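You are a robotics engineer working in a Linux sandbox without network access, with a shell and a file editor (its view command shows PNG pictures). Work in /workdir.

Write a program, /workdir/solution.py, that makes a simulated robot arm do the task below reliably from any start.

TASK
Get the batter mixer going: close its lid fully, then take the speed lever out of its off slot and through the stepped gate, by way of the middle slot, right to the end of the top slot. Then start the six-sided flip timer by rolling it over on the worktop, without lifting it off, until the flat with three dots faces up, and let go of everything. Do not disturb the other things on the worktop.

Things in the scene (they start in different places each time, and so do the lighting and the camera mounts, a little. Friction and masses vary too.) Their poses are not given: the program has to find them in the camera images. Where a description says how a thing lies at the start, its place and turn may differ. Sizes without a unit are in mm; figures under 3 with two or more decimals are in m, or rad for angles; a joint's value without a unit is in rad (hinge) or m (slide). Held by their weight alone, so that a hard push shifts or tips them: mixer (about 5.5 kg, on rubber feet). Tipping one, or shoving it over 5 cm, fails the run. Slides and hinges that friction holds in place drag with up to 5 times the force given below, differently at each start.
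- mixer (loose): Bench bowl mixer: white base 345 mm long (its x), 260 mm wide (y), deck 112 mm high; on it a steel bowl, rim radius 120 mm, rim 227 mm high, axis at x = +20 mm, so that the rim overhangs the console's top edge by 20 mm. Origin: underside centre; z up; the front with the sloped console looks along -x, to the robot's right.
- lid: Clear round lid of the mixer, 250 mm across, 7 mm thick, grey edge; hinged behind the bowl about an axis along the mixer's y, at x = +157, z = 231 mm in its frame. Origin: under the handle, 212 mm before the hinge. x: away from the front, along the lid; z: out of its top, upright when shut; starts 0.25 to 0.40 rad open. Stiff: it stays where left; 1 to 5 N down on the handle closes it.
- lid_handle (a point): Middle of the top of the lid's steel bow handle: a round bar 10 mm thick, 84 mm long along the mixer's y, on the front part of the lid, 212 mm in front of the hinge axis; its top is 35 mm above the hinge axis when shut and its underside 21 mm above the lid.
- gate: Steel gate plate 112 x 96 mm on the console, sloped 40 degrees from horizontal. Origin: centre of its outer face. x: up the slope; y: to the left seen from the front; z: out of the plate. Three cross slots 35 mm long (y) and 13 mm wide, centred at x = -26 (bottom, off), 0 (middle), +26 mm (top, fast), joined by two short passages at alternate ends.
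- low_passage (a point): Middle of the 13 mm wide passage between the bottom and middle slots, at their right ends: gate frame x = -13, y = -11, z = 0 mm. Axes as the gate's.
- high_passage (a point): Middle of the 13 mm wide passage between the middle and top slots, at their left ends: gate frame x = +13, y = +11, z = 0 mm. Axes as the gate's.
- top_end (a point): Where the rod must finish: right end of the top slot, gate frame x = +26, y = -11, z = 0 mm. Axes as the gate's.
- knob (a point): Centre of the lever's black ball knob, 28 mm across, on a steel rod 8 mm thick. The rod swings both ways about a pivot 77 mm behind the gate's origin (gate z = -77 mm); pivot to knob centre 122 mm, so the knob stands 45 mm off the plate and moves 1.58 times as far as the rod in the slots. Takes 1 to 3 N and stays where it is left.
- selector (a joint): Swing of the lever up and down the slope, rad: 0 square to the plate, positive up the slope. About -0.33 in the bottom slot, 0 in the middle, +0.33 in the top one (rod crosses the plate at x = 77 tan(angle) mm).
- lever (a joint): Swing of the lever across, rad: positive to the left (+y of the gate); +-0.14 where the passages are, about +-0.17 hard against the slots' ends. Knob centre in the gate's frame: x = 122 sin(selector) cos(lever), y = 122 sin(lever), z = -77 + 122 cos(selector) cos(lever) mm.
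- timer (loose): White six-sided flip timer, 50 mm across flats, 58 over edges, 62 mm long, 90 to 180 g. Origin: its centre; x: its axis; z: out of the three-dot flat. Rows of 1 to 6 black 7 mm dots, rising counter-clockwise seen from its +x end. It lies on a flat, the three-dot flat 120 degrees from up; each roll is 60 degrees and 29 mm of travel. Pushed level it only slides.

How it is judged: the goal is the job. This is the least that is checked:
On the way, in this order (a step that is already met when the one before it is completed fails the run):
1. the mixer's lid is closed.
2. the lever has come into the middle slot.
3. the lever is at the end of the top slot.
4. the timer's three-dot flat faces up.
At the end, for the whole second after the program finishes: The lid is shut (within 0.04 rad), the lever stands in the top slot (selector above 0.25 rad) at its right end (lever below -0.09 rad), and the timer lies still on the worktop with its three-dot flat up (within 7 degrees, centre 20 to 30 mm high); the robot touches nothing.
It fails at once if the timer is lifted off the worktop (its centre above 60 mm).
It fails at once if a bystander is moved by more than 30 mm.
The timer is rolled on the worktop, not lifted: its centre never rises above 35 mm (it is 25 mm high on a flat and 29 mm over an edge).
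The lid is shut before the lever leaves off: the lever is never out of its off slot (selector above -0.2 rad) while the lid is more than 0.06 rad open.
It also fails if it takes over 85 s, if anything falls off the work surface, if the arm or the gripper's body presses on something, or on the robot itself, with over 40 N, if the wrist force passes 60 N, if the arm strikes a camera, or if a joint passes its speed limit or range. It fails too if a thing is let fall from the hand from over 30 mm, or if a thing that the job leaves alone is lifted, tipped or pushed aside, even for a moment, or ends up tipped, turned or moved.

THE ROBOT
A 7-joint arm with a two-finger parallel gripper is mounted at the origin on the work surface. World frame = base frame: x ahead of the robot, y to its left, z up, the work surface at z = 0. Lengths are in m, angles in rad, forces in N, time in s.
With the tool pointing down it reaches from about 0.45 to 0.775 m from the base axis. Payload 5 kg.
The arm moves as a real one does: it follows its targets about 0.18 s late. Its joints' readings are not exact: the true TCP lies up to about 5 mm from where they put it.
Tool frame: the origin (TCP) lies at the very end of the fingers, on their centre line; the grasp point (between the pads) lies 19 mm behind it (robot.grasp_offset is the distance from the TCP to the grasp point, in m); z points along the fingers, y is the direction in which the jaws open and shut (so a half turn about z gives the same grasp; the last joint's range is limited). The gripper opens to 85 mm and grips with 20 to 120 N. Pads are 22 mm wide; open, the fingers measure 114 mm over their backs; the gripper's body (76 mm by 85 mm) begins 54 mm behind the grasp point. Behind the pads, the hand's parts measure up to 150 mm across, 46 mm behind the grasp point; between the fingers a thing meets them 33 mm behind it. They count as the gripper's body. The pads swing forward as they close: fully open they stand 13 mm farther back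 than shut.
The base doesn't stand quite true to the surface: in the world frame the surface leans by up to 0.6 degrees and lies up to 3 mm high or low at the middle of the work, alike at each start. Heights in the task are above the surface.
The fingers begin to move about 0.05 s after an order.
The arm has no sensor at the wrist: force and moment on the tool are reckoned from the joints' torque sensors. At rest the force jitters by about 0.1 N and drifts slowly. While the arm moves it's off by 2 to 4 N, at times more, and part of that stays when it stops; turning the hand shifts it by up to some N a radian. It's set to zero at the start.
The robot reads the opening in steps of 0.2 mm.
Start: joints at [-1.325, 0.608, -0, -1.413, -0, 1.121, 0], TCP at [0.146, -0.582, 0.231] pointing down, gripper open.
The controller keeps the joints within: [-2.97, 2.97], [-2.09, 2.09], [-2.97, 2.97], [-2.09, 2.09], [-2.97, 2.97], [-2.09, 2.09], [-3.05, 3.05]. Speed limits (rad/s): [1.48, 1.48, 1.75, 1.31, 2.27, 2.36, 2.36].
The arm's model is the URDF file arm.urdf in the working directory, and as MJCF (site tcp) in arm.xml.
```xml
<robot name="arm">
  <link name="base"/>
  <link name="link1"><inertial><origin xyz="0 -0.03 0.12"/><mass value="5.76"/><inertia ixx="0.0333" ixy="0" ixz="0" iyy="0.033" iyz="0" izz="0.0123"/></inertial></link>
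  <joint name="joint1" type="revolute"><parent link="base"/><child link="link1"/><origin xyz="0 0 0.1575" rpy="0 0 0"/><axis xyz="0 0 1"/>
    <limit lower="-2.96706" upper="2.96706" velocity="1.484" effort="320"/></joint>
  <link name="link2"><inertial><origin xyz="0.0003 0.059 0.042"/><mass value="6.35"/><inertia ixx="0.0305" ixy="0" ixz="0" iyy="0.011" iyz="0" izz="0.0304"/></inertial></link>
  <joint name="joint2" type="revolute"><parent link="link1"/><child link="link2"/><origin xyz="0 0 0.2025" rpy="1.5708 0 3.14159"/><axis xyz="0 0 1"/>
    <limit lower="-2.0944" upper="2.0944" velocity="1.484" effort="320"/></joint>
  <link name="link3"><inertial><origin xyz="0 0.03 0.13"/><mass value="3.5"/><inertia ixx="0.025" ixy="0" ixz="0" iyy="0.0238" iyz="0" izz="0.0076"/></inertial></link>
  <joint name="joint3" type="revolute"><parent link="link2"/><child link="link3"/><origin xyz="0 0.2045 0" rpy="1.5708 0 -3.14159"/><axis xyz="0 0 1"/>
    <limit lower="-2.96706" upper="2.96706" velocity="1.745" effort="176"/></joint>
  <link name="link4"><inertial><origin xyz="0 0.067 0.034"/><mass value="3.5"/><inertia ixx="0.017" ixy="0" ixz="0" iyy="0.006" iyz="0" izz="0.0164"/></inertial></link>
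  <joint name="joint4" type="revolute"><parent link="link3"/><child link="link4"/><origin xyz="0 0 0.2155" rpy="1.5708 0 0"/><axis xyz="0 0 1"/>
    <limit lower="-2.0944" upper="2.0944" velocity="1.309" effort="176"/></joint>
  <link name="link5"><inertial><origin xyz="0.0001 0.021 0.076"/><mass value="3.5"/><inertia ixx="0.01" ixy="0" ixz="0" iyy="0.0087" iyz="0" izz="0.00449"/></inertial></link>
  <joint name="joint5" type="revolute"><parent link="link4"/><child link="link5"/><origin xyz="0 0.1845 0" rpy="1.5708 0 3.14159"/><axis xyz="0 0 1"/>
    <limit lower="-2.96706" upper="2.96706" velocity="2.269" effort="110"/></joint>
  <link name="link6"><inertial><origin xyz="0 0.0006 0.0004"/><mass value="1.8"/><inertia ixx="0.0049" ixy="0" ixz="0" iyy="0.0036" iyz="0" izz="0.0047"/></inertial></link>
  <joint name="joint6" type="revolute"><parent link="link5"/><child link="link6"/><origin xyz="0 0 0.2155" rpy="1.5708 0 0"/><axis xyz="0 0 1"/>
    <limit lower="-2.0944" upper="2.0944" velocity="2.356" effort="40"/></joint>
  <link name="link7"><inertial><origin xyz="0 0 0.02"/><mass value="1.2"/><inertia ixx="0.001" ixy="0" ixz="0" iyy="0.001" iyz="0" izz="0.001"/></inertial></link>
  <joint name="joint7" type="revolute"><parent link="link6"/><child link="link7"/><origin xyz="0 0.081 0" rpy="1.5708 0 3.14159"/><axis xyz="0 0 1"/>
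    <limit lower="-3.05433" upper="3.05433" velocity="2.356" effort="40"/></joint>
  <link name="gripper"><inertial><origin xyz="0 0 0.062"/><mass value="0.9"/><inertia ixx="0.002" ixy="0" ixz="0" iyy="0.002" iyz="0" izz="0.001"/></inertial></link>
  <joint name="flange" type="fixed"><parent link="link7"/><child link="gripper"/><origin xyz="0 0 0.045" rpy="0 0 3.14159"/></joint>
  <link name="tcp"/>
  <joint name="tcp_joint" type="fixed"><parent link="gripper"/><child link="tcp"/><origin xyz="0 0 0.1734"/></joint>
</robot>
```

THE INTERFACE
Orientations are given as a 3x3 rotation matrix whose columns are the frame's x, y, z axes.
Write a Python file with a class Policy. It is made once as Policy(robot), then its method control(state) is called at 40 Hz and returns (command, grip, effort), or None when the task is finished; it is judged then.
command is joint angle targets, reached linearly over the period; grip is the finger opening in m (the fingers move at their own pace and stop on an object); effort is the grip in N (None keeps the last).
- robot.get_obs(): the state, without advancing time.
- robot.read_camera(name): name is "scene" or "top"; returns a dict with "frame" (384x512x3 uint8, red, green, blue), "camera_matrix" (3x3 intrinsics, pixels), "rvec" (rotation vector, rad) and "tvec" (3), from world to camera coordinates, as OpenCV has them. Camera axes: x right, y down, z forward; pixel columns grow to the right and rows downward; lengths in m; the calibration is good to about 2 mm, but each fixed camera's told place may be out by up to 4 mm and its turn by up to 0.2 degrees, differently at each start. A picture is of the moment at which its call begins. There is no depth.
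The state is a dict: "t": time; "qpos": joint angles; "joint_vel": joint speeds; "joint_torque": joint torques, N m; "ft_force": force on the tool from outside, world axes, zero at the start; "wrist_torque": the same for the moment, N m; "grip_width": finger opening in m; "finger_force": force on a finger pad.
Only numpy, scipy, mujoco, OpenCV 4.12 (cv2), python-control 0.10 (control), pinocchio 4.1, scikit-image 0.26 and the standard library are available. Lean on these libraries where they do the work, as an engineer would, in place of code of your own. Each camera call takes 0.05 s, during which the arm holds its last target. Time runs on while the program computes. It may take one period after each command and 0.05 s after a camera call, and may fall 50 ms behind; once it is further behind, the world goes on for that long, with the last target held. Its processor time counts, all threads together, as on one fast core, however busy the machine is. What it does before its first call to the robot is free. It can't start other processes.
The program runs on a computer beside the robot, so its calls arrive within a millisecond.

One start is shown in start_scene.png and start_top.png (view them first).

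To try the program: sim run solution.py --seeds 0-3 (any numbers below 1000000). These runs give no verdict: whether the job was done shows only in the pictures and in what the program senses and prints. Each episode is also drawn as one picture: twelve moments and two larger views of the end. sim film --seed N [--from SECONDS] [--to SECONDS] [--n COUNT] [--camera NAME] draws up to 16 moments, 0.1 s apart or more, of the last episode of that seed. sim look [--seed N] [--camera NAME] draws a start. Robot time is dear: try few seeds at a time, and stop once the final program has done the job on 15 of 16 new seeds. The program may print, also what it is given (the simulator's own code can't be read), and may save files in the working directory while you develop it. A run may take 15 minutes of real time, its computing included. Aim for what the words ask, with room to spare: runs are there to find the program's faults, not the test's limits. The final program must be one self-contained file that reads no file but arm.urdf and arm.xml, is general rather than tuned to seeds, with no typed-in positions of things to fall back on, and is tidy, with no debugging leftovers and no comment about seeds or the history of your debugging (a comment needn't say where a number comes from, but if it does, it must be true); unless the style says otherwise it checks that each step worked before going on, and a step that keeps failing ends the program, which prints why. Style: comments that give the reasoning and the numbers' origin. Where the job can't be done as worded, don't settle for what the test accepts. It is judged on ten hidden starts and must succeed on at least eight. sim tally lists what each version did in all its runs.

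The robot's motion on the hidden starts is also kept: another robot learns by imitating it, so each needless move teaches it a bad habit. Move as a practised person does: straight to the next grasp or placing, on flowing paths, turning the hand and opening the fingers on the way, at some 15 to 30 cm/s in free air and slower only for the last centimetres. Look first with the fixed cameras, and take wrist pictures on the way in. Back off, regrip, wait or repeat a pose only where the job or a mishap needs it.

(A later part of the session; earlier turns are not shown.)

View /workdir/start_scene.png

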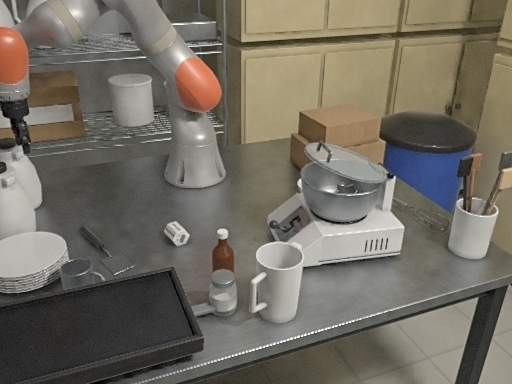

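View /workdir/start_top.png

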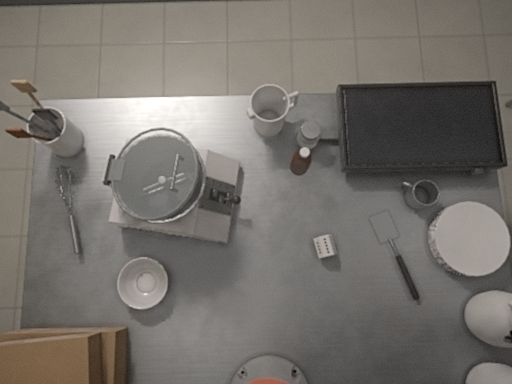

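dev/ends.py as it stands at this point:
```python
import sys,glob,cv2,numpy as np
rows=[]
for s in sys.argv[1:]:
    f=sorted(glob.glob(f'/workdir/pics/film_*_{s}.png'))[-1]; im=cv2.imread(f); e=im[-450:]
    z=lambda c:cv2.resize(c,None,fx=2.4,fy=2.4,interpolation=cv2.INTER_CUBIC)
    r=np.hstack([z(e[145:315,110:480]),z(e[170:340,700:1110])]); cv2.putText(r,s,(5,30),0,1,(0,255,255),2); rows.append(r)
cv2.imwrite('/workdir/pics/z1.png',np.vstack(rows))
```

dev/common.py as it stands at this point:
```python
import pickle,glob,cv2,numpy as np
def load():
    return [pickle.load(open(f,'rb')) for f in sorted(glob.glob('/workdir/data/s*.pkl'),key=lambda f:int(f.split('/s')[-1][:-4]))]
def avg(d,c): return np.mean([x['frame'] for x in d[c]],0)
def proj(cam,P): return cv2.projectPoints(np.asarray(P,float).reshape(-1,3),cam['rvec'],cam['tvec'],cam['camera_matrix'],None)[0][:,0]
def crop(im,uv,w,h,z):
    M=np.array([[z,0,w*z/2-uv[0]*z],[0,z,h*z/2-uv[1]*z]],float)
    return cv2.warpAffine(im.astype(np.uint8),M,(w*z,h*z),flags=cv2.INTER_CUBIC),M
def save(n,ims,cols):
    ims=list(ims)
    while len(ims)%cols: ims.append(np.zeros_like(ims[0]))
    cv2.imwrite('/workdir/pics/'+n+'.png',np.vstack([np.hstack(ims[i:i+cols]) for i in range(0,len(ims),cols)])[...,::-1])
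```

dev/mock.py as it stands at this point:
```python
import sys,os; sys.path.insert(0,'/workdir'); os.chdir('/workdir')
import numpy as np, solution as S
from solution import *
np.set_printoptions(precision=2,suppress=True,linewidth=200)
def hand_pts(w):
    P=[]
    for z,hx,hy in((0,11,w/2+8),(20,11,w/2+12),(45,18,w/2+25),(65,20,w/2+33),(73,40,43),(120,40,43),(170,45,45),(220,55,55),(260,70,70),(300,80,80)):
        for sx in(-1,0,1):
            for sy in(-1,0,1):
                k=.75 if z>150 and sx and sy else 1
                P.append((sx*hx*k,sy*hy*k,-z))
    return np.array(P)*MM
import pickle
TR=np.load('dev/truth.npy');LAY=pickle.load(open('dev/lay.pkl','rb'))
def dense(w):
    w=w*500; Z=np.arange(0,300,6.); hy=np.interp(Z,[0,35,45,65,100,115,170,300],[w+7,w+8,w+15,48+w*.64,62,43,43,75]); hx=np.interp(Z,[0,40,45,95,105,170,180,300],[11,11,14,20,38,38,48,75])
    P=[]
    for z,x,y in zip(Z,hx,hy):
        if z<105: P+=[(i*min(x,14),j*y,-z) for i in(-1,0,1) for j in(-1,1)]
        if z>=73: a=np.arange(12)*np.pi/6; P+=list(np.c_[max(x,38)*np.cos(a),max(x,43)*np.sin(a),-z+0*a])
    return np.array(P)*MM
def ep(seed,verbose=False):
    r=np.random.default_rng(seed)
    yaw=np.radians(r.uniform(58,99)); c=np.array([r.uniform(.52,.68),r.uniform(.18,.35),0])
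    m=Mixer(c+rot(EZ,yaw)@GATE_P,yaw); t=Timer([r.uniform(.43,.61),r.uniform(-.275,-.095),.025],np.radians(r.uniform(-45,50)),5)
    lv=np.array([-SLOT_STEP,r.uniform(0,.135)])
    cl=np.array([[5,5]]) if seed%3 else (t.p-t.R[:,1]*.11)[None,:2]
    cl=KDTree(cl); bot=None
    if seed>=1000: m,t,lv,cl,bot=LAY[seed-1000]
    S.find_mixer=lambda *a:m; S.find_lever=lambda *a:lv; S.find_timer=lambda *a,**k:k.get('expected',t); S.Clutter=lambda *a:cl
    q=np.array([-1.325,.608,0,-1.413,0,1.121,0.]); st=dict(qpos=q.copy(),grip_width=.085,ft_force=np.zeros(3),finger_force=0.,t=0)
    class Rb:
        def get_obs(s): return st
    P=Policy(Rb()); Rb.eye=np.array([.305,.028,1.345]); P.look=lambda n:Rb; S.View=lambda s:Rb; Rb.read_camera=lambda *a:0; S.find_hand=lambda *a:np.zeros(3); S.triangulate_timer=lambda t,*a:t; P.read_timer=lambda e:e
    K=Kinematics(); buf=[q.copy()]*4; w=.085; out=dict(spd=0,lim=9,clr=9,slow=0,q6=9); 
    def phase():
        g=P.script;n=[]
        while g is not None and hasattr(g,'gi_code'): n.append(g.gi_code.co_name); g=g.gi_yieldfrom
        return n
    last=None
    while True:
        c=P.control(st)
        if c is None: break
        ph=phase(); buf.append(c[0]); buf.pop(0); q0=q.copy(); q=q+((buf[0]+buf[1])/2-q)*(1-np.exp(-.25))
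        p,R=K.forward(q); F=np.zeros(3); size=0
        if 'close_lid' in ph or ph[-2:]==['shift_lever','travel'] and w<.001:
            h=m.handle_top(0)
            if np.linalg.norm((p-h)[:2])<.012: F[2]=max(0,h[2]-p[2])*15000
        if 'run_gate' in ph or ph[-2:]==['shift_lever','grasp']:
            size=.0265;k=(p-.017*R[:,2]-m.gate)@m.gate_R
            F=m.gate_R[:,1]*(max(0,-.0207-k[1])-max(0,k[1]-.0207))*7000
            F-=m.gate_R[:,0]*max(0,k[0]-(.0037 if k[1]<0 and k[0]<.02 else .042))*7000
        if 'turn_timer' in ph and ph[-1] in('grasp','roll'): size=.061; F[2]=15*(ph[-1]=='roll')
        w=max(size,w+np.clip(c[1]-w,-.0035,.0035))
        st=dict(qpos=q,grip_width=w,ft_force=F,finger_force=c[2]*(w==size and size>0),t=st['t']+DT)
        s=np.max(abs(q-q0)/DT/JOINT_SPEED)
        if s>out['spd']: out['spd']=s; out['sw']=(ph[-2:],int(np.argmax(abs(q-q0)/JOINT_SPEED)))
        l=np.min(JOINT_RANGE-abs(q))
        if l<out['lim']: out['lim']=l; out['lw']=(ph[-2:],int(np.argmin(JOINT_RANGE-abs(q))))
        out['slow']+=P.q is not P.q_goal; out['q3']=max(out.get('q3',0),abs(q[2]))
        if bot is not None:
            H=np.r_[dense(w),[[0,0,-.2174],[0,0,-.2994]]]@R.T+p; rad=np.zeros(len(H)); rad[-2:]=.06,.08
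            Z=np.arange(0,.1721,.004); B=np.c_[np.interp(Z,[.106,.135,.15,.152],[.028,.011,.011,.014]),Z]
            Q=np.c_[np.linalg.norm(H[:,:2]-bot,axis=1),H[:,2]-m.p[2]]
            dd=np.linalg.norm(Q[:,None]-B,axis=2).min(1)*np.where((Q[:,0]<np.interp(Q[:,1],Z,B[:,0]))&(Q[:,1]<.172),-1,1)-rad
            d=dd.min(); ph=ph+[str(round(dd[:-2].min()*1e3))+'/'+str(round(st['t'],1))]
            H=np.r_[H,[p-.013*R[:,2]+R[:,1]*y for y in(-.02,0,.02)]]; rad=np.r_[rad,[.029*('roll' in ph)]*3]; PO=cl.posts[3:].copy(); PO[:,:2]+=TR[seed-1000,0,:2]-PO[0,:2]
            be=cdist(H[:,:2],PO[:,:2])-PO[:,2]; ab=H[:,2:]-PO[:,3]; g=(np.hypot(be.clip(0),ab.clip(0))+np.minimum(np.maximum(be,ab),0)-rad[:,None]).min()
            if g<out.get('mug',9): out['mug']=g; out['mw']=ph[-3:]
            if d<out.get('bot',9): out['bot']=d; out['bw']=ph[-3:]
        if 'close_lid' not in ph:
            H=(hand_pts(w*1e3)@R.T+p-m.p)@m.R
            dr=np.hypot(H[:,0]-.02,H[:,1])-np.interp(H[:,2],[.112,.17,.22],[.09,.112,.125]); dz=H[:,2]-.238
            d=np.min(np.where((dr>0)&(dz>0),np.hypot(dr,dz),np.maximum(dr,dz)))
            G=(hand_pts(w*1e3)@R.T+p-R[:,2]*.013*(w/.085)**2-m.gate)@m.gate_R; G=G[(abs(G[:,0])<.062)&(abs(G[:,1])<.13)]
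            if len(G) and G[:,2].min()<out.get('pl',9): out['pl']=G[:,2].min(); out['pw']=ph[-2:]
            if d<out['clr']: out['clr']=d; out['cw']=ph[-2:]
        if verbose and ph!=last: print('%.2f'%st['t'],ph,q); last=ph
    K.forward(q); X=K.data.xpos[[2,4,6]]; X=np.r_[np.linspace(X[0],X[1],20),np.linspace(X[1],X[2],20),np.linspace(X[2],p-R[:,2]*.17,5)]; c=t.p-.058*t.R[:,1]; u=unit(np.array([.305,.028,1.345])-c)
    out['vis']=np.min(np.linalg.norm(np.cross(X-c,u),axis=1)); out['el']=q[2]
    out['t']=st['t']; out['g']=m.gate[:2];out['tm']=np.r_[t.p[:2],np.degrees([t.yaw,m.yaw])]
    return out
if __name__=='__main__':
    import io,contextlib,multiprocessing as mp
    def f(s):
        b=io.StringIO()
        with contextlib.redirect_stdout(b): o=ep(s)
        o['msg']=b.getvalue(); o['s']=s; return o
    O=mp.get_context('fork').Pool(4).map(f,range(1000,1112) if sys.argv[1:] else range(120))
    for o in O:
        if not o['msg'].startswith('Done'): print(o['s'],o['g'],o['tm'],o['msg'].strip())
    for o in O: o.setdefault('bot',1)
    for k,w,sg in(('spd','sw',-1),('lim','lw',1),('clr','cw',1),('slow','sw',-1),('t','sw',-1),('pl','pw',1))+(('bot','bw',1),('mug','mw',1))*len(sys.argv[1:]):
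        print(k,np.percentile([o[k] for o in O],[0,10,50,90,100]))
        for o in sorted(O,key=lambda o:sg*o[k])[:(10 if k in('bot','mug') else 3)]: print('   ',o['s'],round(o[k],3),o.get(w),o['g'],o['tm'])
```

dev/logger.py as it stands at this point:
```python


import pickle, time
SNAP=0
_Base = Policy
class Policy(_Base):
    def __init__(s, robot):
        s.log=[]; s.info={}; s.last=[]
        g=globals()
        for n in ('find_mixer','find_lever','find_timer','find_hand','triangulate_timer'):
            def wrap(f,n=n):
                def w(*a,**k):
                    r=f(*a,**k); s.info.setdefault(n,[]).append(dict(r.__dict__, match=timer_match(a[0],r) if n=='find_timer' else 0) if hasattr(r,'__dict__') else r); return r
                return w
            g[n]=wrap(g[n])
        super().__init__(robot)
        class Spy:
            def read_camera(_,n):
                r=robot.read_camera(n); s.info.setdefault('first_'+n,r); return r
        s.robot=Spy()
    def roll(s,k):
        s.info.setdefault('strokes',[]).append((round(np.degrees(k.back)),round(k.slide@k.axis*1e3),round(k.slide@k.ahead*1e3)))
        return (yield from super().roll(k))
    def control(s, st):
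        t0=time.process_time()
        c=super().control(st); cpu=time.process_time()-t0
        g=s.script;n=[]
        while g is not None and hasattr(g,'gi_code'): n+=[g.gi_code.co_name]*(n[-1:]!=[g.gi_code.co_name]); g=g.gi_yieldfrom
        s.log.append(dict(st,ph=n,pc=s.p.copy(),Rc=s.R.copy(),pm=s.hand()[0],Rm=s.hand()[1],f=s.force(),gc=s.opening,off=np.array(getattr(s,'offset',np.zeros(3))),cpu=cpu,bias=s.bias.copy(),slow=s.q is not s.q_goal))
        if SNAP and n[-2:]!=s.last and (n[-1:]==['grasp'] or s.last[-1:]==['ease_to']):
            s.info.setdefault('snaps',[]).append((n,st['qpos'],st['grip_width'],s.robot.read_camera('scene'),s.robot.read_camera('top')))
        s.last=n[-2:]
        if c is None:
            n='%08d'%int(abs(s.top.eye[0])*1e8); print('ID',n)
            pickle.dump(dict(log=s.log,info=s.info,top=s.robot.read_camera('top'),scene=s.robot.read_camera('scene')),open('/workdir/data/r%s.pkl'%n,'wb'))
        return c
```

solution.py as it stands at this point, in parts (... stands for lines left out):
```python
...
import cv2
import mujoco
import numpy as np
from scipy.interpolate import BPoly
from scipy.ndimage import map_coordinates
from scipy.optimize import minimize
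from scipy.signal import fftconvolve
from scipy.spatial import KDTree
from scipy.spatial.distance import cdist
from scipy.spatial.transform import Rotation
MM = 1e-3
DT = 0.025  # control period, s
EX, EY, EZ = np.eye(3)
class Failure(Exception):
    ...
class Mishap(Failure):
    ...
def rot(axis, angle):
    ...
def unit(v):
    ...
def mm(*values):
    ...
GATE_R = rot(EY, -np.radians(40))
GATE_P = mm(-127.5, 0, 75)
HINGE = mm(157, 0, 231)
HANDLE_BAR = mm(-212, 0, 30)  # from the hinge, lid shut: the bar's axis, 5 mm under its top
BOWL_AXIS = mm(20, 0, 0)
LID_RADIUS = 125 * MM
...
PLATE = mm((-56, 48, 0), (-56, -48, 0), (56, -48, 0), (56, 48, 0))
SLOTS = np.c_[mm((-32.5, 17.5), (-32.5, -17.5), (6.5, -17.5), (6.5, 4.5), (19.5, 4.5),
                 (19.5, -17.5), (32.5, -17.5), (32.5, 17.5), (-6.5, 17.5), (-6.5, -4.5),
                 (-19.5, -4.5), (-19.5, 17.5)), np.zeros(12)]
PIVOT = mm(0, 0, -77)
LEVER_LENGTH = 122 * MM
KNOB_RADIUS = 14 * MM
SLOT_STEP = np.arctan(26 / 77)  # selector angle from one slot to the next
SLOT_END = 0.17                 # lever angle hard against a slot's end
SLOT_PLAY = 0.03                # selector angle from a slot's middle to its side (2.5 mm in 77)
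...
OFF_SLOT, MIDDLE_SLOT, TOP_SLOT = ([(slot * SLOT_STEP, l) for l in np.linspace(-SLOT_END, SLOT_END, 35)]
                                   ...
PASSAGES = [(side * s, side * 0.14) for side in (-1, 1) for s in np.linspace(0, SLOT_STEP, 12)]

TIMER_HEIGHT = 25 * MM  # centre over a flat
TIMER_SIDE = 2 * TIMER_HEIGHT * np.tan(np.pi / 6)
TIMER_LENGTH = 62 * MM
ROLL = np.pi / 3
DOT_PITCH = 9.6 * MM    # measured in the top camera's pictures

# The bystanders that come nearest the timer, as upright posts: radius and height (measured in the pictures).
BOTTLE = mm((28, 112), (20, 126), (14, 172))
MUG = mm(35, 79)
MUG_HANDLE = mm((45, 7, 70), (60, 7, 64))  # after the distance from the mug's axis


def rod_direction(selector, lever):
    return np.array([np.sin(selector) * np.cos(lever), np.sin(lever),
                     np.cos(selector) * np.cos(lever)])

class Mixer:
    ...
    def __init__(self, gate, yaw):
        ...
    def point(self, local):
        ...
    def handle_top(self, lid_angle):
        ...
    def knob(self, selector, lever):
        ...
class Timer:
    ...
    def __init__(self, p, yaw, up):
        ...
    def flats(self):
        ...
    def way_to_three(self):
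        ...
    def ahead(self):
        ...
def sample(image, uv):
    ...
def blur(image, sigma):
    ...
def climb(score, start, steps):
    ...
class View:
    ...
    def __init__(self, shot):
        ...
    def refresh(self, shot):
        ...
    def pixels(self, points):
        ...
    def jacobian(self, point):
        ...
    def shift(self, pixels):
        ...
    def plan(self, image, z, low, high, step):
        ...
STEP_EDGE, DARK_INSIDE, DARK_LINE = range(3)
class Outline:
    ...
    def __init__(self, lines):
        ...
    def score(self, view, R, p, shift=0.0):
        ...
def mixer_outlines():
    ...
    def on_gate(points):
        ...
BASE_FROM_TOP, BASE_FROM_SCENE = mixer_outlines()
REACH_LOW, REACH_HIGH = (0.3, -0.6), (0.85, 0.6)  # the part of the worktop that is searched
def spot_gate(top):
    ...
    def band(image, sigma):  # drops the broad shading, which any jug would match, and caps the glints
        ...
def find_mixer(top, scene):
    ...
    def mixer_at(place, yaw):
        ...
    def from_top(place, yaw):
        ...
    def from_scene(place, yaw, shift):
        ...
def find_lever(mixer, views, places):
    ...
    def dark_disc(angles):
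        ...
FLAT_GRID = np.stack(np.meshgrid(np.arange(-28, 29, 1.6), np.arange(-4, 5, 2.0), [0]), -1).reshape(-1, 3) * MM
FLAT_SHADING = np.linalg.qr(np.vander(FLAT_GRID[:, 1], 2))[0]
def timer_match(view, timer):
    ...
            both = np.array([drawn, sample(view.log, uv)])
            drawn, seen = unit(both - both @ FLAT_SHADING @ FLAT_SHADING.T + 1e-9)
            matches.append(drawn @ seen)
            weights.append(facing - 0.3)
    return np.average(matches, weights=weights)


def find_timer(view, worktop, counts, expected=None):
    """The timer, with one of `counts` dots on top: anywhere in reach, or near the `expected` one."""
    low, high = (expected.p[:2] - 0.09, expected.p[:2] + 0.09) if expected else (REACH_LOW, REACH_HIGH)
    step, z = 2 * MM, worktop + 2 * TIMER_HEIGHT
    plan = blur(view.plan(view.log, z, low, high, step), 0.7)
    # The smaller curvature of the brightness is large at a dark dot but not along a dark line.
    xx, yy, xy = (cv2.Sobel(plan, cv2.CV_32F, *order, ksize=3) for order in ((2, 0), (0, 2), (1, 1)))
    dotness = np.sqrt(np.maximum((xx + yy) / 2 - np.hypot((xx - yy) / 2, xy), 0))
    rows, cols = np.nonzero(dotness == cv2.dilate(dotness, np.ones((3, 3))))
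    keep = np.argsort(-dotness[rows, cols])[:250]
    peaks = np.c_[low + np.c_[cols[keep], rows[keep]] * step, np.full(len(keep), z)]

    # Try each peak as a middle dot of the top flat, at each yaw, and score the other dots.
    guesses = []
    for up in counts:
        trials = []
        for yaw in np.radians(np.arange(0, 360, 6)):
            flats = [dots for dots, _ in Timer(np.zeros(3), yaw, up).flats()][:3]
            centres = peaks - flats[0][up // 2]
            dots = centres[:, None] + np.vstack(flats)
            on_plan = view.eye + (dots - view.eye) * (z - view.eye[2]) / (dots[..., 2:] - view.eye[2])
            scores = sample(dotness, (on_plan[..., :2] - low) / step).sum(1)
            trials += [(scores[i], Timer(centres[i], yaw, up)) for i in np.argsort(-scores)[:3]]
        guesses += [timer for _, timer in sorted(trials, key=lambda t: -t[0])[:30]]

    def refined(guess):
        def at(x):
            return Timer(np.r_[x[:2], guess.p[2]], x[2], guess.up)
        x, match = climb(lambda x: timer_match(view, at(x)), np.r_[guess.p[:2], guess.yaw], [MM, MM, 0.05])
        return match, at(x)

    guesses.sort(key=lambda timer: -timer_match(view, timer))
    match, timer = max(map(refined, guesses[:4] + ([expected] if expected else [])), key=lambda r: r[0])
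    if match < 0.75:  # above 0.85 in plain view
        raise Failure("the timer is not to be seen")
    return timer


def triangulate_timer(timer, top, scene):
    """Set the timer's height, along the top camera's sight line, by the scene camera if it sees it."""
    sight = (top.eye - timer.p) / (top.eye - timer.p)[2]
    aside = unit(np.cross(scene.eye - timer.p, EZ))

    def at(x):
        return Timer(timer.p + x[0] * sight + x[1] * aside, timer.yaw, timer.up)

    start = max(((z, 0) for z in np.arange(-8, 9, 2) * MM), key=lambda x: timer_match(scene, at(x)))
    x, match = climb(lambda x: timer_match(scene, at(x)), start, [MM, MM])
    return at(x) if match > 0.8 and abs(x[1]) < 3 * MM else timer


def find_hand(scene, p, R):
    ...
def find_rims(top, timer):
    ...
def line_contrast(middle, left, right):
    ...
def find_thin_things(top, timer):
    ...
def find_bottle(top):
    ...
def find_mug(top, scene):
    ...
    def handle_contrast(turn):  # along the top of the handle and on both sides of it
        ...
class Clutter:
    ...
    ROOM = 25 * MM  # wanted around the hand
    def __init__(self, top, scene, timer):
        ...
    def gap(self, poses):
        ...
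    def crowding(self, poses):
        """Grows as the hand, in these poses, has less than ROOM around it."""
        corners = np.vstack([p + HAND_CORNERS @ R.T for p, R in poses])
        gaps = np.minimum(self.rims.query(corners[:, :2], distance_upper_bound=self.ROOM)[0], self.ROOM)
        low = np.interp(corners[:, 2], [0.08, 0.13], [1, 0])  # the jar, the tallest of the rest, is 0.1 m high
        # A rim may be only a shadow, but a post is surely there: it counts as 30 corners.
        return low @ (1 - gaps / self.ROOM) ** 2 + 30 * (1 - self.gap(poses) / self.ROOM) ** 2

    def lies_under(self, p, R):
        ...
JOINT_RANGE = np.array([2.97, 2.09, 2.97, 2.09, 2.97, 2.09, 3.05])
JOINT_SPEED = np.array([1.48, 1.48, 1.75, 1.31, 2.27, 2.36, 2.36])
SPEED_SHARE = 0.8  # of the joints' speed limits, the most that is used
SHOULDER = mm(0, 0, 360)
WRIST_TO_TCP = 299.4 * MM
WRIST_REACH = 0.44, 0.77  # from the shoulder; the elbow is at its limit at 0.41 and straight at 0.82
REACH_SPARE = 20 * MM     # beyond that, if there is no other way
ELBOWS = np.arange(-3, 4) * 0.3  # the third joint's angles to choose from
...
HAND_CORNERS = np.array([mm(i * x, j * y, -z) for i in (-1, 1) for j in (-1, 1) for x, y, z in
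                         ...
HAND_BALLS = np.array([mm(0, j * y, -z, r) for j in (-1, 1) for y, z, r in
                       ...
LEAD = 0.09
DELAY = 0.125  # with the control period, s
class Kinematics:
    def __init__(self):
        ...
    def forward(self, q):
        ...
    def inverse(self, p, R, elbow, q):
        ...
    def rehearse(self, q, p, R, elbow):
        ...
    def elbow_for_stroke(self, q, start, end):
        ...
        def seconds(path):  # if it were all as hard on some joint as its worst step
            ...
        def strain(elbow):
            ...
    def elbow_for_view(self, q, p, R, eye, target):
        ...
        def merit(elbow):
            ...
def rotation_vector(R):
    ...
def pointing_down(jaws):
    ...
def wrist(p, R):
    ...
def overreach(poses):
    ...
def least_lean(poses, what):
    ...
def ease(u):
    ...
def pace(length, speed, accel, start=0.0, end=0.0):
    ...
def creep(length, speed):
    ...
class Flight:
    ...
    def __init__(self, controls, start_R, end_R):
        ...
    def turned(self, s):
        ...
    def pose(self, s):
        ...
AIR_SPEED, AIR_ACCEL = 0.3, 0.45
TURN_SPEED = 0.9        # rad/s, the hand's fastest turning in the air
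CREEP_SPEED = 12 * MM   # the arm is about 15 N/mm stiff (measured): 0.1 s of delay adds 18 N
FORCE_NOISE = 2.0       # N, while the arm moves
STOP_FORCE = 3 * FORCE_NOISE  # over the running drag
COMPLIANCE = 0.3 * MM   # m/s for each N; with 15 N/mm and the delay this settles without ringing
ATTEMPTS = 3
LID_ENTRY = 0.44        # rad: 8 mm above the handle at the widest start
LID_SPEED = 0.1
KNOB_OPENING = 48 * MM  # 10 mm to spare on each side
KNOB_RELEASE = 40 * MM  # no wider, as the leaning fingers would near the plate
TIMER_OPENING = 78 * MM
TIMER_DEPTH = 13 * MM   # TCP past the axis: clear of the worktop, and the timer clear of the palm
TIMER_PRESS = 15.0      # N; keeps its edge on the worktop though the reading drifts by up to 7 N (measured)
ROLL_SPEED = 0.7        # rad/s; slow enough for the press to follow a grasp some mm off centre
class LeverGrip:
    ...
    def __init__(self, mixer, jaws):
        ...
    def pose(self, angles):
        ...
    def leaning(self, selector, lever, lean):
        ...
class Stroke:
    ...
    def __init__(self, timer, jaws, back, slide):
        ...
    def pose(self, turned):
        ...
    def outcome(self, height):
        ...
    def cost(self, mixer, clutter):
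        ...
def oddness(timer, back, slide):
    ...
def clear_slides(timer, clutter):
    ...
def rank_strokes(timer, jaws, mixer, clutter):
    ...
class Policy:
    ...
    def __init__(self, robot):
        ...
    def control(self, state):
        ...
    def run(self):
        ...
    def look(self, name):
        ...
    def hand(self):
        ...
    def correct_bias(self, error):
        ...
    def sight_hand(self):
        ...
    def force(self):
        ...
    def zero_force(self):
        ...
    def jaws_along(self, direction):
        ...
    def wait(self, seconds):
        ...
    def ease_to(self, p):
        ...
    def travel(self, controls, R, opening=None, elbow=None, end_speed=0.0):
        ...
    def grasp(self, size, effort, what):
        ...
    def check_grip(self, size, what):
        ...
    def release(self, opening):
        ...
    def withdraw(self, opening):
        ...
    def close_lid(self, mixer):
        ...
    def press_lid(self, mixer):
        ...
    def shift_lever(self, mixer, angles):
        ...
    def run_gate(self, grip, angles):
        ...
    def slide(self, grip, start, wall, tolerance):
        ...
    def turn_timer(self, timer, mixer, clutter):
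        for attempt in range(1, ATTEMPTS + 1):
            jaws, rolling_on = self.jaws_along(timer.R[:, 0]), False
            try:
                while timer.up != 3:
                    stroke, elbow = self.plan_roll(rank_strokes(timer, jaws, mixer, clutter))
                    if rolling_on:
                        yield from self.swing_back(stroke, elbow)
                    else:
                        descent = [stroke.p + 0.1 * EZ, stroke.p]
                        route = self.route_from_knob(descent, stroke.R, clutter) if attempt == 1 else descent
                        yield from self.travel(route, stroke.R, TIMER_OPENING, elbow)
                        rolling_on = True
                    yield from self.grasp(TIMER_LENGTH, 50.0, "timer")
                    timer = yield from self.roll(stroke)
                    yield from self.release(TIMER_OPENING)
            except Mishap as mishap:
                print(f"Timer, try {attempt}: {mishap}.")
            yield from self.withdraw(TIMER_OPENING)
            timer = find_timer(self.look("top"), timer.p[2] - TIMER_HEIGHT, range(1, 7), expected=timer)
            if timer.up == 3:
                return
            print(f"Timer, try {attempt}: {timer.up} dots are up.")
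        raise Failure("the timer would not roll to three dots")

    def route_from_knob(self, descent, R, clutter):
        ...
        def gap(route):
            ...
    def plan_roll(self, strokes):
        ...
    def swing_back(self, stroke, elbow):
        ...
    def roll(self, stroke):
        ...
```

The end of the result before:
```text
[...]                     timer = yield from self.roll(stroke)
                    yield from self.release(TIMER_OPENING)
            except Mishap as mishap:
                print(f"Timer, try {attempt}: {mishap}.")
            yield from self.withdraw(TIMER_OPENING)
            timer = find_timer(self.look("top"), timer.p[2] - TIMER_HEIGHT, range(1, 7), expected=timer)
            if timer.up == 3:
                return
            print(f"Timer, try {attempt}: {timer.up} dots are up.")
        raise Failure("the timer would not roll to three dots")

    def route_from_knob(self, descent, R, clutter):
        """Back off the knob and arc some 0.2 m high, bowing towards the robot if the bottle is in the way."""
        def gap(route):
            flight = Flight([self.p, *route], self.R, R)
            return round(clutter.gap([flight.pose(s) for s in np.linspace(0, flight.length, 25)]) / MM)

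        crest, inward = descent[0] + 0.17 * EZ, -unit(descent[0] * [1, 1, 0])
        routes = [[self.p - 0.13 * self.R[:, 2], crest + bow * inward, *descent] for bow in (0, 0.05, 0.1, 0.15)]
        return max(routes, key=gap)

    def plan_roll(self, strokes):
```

```bash
cd /workdir && python - <<'E'
s=open('solution.py').read()
def rep(a,b):
    global s
    assert s.count(a)==1,(a,s.count(a))
    s=s.replace(a,b)
rep("# the jar, the tallest of the rest, is 0.1 m high","# the jar, the next tallest nearby, is 0.1 m high")
rep("# The bystanders that come nearest the timer, as upright posts: radius and height (measured in the pictures).","# The bystanders most often near the timer, as upright posts: radius and height (read off the pictures).")
rep("# after the distance from the mug's axis","# each led by its distance from the mug's axis")
open('solution.py','w').write(s)
E
cat > dev/final.sh <<'E'
cd /workdir
for s in "$@"; do sim run solution.py --seeds $s | tee -a dev/final.log | grep -v "printed:\|drawn\| run$" | sed 's/(forces smoothed.*limit)//'; sim tally | tail -1 | cut -d';' -f2; done
python dev/ends.py "$@"
E
rm -f dev/final.log; md5sum solution.py; bash dev/final.sh 200 201 202 203
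```

View /workdir/pics/z1.png

```text
a102d1c42b3b7415f5f6f665650020b2  solution.py
seed 200: ran (28.05 s, 0.28 s of it while the program computed)
  peaks : {'wrist_N': 22.0, 'joint_speed': 0.72}
    Done: lid shut, lever at the end of the top slot, three dots up.
 peak wrist force 22 N, highest fall 0 mm, largest shift of a thing to be left alone 0 mm
seed 201: ran (27.82 s, 0.42 s of it while the program computed)
  peaks : {'wrist_N': 21.51, 'joint_speed': 0.61}
    Done: lid shut, lever at the end of the top slot, three dots up.
 peak wrist force 22 N, highest fall 0 mm, largest shift of a thing to be left alone 0 mm
seed 202: ran (27.92 s, 0.47 s of it while the program computed)
  peaks : {'wrist_N': 22.2, 'joint_speed': 0.63}
    Done: lid shut, lever at the end of the top slot, three dots up.
 peak wrist force 22 N, highest fall 0 mm, largest shift of a thing to be left alone 0 mm
seed 203: stopped at 27.57 s: the force at the wrist passed 60 N (27.57 s, 0.6 s of it while the program computed)
  peaks : {'wrist_N': 70.42, 'joint_speed': 0.76}
    Timer, try 1: 2 dots are up.
    Timer, try 2: the hand ran into something.
 peak wrist force 70 N, highest fall 0 mm, largest shift of a thing to be left alone 0 mm
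```

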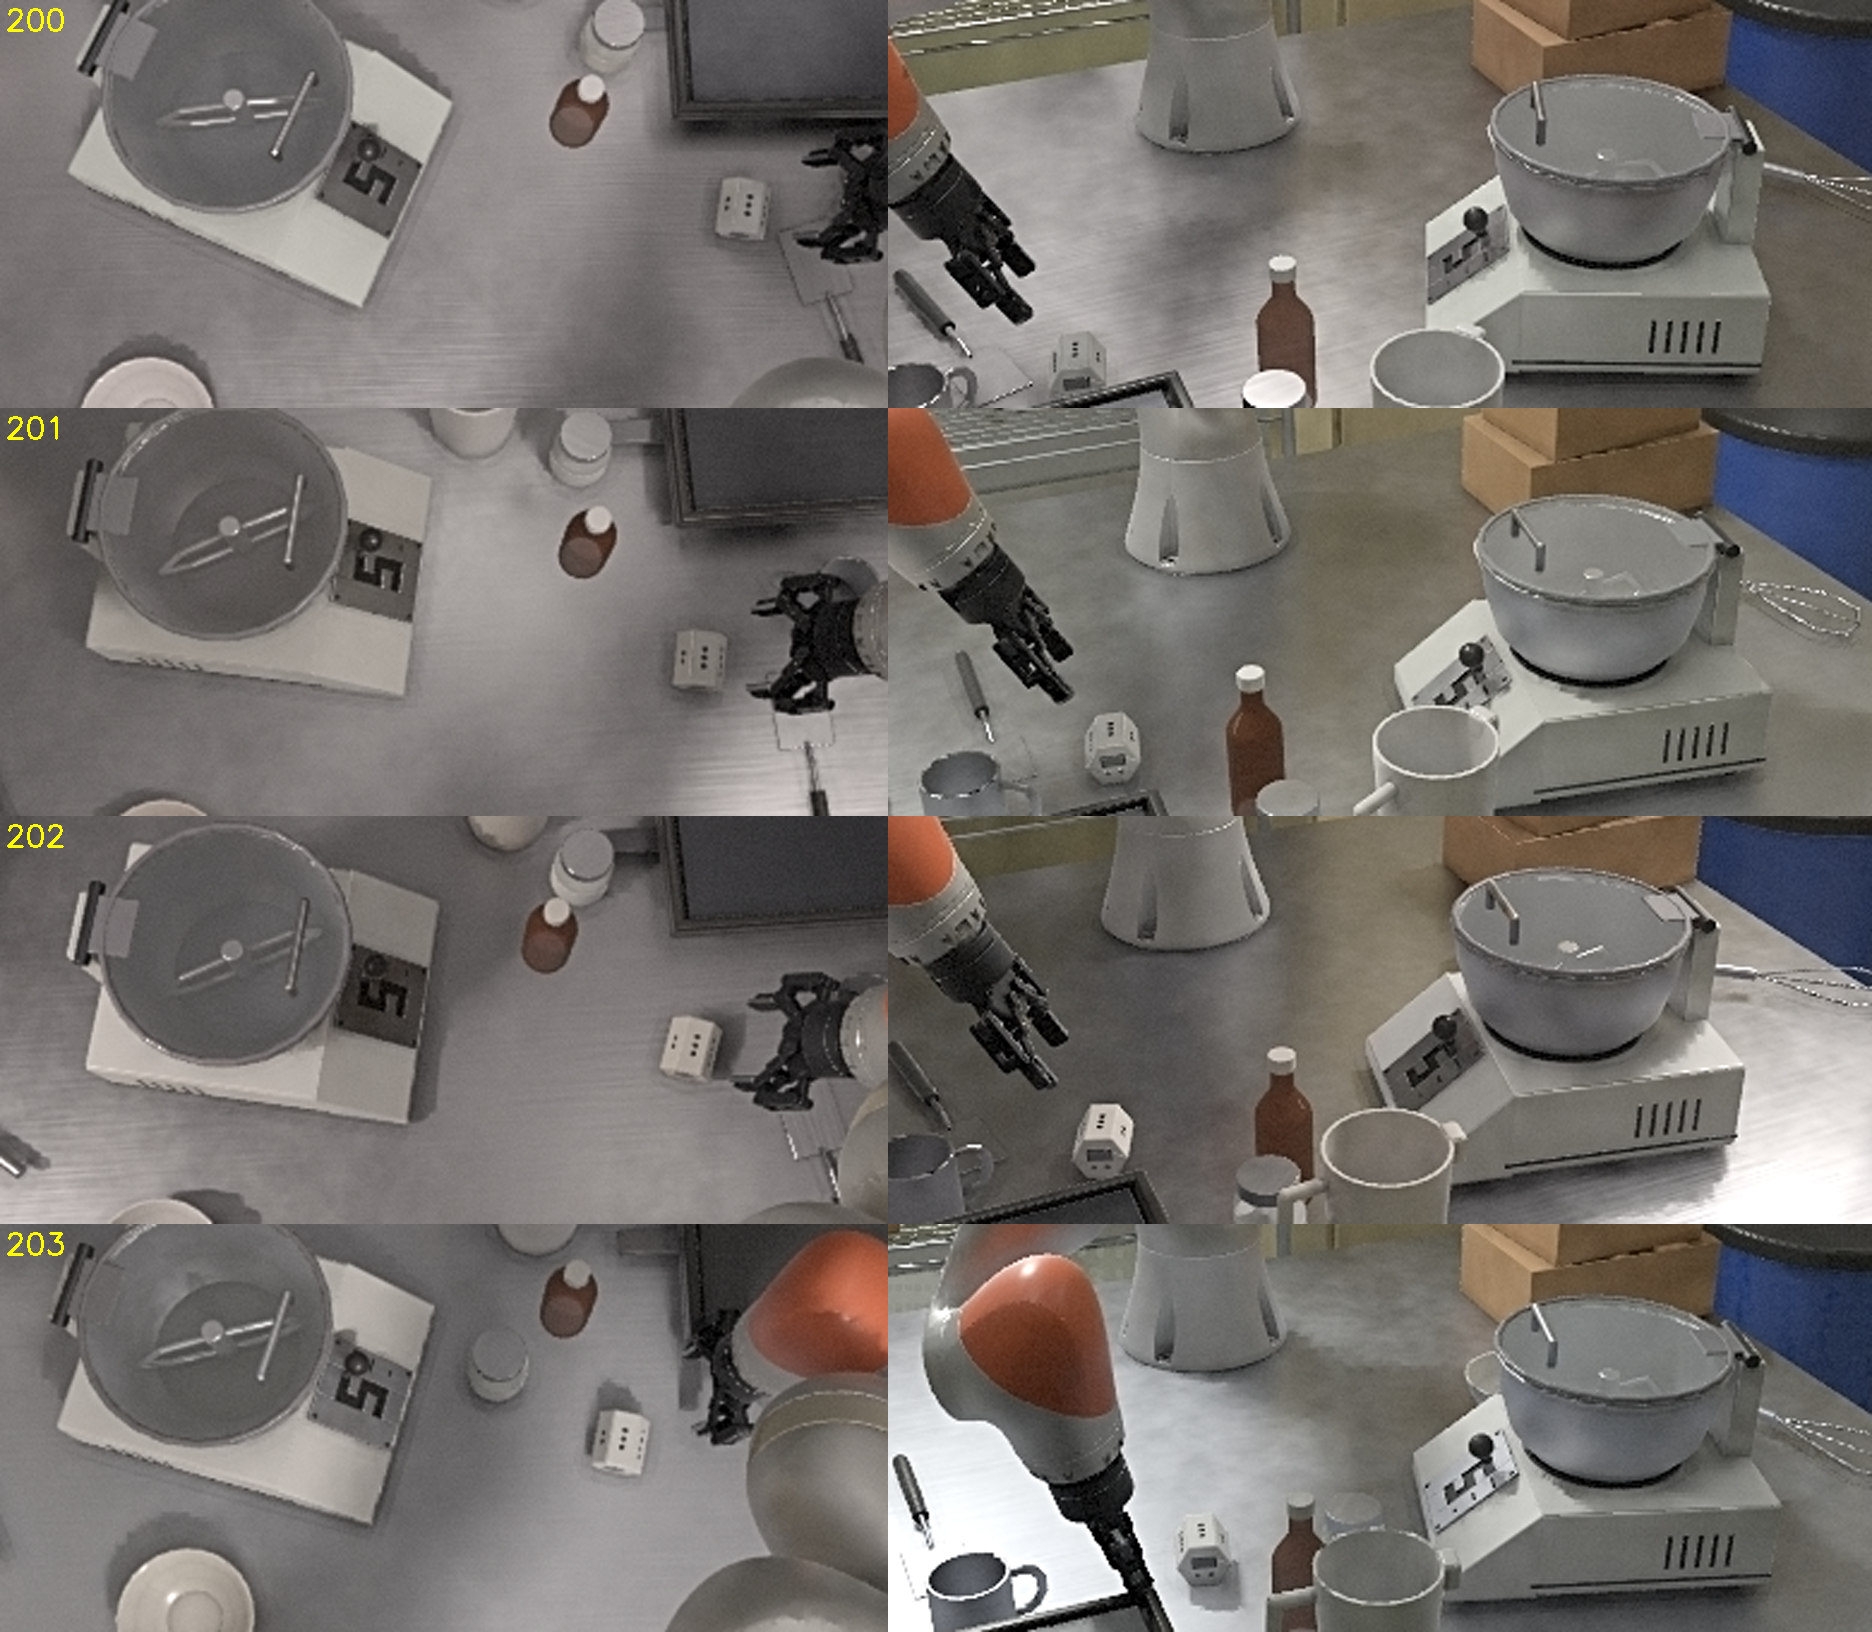

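```bash
cd /workdir && sim film --seed 203 --from 25.8 --to 26.6 --n 4 --camera top; cat > dev/chk.py <<'E'
import sys,os,glob; sys.path.insert(0,'/workdir'); os.chdir('/workdir')
from common import *
import solution as S, inspect
from solution import *
src=inspect.getsource(S.find_timer).split("    guesses.sort(")[0]+"    guesses.sort(key=lambda timer: -timer_match(view, timer))\n    return [refined(g) for g in guesses[:12]]\n"; ns=dict(vars(S)); exec(src,ns)
for f in sorted(glob.glob('data/run*.pkl')):
    d=pickle.load(open(f,'rb')); I=d['info']
    if 'first_top' not in I or len(I['find_timer'])<2: continue
    top,sc=View(I['first_top']),View(I['first_scene']); find_mixer(top,sc); top.refresh(d['top']); e=I['find_timer'][-1]; e=Timer(e['p'],e['yaw'],e['up'])
    r=ns['find_timer'](top,e.p[2]-TIMER_HEIGHT,range(1,7),e)
    F=[(round(m,2),t.up,round(np.linalg.norm(t.p-e.p)*1e3)) for m,t in r if t.up!=3 or np.linalg.norm(t.p-e.p)>.005]
    print(f[8:-4],round(timer_match(top,e),2),sorted(set(F))[::-1][:3])
E
cd dev; python chk.py
```

```text
picture: /workdir/pics/part_7_203.png
111 0.89 [(np.float64(0.71), 1, 79), (np.float64(0.68), 3, 83), (np.float64(0.67), 4, 4)]
12 0.87 [(np.float64(0.89), 2, 104), (np.float64(0.78), 3, 112), (np.float64(0.72), 3, 88)]
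122 0.97 [(np.float64(0.66), 4, 3), (np.float64(0.62), 2, 3), (np.float64(0.62), 1, 0)]
140 0.97 [(np.float64(0.71), 3, 93), (np.float64(0.71), 3, 71), (np.float64(0.7), 2, 94)]
15 0.9 [(np.float64(0.78), 2, 75), (np.float64(0.61), 4, 5), (np.float64(0.61), 2, 80)]
18 0.95 [(np.float64(0.75), 4, 4), (np.float64(0.73), 2, 4), (np.float64(0.7), 2, 4)]
2 0.98 [(np.float64(0.7), 2, 3), (np.float64(0.69), 2, 109), (np.float64(0.67), 1, 0)]
22 0.98 [(np.float64(0.72), 3, 85), (np.float64(0.68), 2, 4), (np.float64(0.67), 4, 4)]
25 0.94 [(np.float64(0.75), 2, 5), (np.float64(0.66), 1, 0), (np.float64(0.65), 4, 4)]
29 0.97 [(np.float64(0.78), 2, 93), (np.float64(0.61), 5, 0), (np.float64(0.61), 4, 3)]
31 0.95 [(np.float64(0.81), 2, 105), (np.float64(0.79), 3, 121), (np.float64(0.75), 4, 4)]
33 0.94 [(np.float64(0.73), 4, 4), (np.float64(0.69), 2, 108), (np.float64(0.68), 3, 102)]
4 0.97 [(np.float64(0.75), 2, 95), (np.float64(0.73), 1, 93), (np.float64(0.68), 4, 4)]
50 0.95 [(np.float64(0.74), 2, 130), (np.float64(0.71), 3, 102), (np.float64(0.67), 4, 4)]
51 0.97 [(np.float64(0.82), 2, 25), (np.float64(0.79), 2, 91), (np.float64(0.66), 1, 0)]
52 0.97 [(np.float64(0.69), 4, 4), (np.float64(0.68), 4, 4), (np.float64(0.68), 2, 5)]
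60 0.96 [(np.float64(0.79), 2, 89), (np.float64(0.72), 4, 4), (np.float64(0.7), 2, 4)]
```

View /workdir/pics/part_7_203.png

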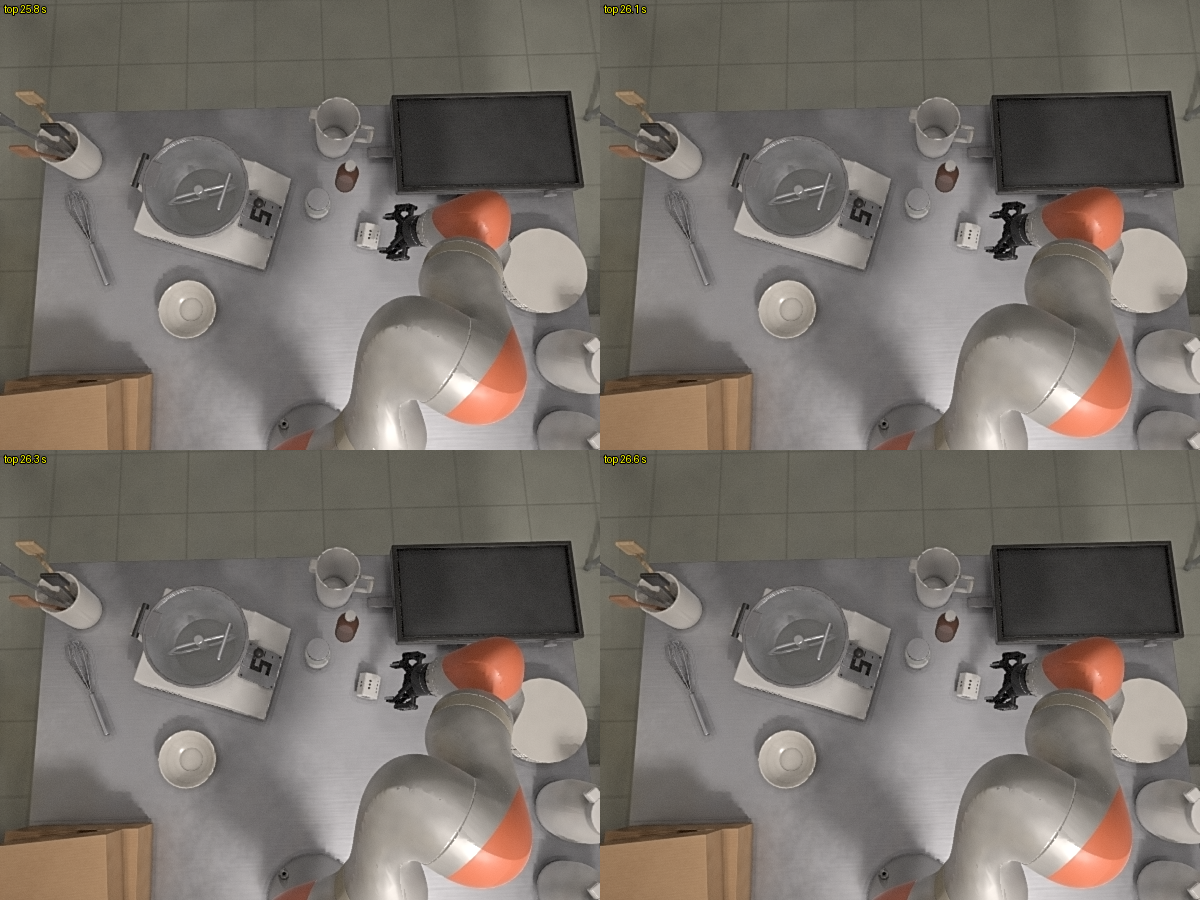

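```bash
cd /workdir && python - <<'E'
s=open('solution.py').read()
def rep(a,b):
    global s
    assert s.count(a)==1,(a,s.count(a))
    s=s.replace(a,b)
rep('''def find_timer(view, worktop, counts, expected=None):
    """The timer, with one of `counts` dots on top: anywhere in reach, or near the `expected` one."""
    low, high = (expected.p[:2] - 0.09, expected.p[:2] + 0.09) if expected else (REACH_LOW, REACH_HIGH)
    step, z = 2 * MM, worktop + 2 * TIMER_HEIGHT
    plan = blur(view.plan(view.log, z, low, high, step), 0.7)
''','''def fit_timer(view, guess):
    """The best match close to `guess`, and the timer that gives it."""
    def at(x):
        return Timer(np.r_[x[:2], guess.p[2]], x[2], guess.up)

    x, match = climb(lambda x: timer_match(view, at(x)), np.r_[guess.p[:2], guess.yaw], [MM, MM, 0.05])
    return match, at(x)


def find_timer(view, worktop, counts, near=None):
    """The timer, with one of `counts` dots on top: anywhere in reach, or about a roll from `near` at most."""
    step, low, z = 2 * MM, REACH_LOW, worktop + 2 * TIMER_HEIGHT
    plan = blur(view.plan(view.log, z, low, REACH_HIGH, step), 0.7)
''')
rep('''    keep = np.argsort(-dotness[rows, cols])[:250]
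    peaks = np.c_[low + np.c_[cols[keep], rows[keep]] * step, np.full(len(keep), z)]
''','''    peaks = np.c_[low + np.c_[cols, rows] * step, np.full(len(rows), z)][np.argsort(-dotness[rows, cols])]
    if near is not None:
        peaks = peaks[np.linalg.norm((peaks - near)[:, :2], axis=1) < 1.5 * TIMER_SIDE]
    peaks = peaks[:250]
''')
a=s.index("    def refined(guess):"); b=s.index("def triangulate_timer")
s=s[:a]+'''    guesses.sort(key=lambda timer: -timer_match(view, timer))
    match, timer = max((fit_timer(view, guess) for guess in guesses[:4]), key=lambda r: r[0])
    if match < 0.75:  # 0.85 or more in plain view
        raise Failure("the timer is not to be seen")
    return timer


def check_timer(view, expected):
    """The timer after rolling: as expected if the picture agrees, else as it is found close by."""
    match, timer = fit_timer(view, expected)
    if match > 0.8:  # with a wrong count it matches at up to about 0.75 (measured)
        return timer
    # Farther off, the hand's black parts would pass for a flat with few dots.
    return find_timer(view, expected.p[2] - TIMER_HEIGHT, range(1, 7), near=expected.p)


'''+s[b:]
rep('''find_timer(self.look("top"), timer.p[2] - TIMER_HEIGHT, range(1, 7), expected=timer)''','''check_timer(self.look("top"), timer)''')
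open('solution.py','w').write(s)
E
sed -i "s/S.find_timer=lambda \*a,\*\*k:k.get('expected',t)/S.find_timer=lambda *a,**k:t; S.check_timer=lambda v,e:e/" dev/mock.py
sed -i "s/'find_timer','find_hand'/'find_timer','check_timer','find_hand'/; s/if n=='find_timer' else/if n in('find_timer','check_timer') else/; s/s.info.setdefault(n,\[\])/s.info.setdefault(n.replace('check','find'),[])/" dev/logger.py
cat > dev/chk.py <<'E'
import sys,os,glob; sys.path.insert(0,'/workdir'); os.chdir('/workdir')
from common import *
import solution as S, inspect
from solution import *
r=np.random.default_rng(0);bad=0;n=0;W=[];OK=[]
for f in sorted(glob.glob('data/run*.pkl')):
    d=pickle.load(open(f,'rb')); I=d['info']
    if 'first_top' not in I or len(I['find_timer'])<2: continue
    top,sc=View(I['first_top']),View(I['first_scene']); find_mixer(top,sc); top.refresh(d['top']); e=I['find_timer'][-1]; e=Timer(e['p'],e['yaw'],e['up'])
    for up,off in((3,0),(3,0),(3,0),(4,.029),(4,0),(2,-.029)):
        g=Timer(e.p+off*e.R[:,1]+np.r_[r.uniform(-.005,.005,2),0],e.yaw+r.uniform(-.04,.04),up); (OK if up==3 else W).append(fit_timer(top,g)[0])
        try: t=check_timer(top,g); ok=t.up==3 and np.linalg.norm(t.p-e.p)<.003
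        except Failure: ok=False;t=g
        n+=1
        if not ok: print(f,up,off,t.up,(t.p-e.p).round(3))
print(n,'right expectation',np.percentile(OK,[0,10,50]).round(2),'wrong',np.sort(W)[-4:].round(2))
L=pickle.load(open('dev/lay.pkl','rb'));W=[];E=[];F=[]
src=inspect.getsource(S.find_timer).split("    match, timer = max")[0]+"    return [fit_timer(view,g) for g in guesses[:10]]\n"; ns=dict(vars(S)); exec(src,ns)
for d,l in zip(load(),L):
    top,sc=View(d['top'][0]),View(d['scene'][0]); m=find_mixer(top,sc); R=ns['find_timer'](top,m.p[2],(1,5)); t=max(R[:4],key=lambda r:r[0])[1]; E.append(np.linalg.norm((t.p-l[1].p)[:2]))
    F.append(max([x for x,u in R if np.linalg.norm(u.p-t.p)>.004 or u.up!=5],default=0)-timer_match(top,t))
    W+=[fit_timer(top,Timer(t.p+o*t.R[:,1],t.yaw,u))[0] for u,o in((3,0),(4,0),(4,-.029),(4,.029),(3,-.029))]
print('start pos change',max(E),'false-true',np.sort(F)[-4:].round(2),'wrong',np.sort(W)[-5:].round(2),np.argsort(W)[-5:]%5)
E
cd dev; OMP_NUM_THREADS=1 python chk.py
```

```text
102 right expectation [0.87 0.89 0.96] wrong [0.72 0.72 0.73 0.75]
start pos change 0.003202244295857229 false-true [-0.1  -0.09 -0.08 -0.06] wrong [0.8  0.81 0.81 0.82 0.89] [3 3 3 3 3]
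```

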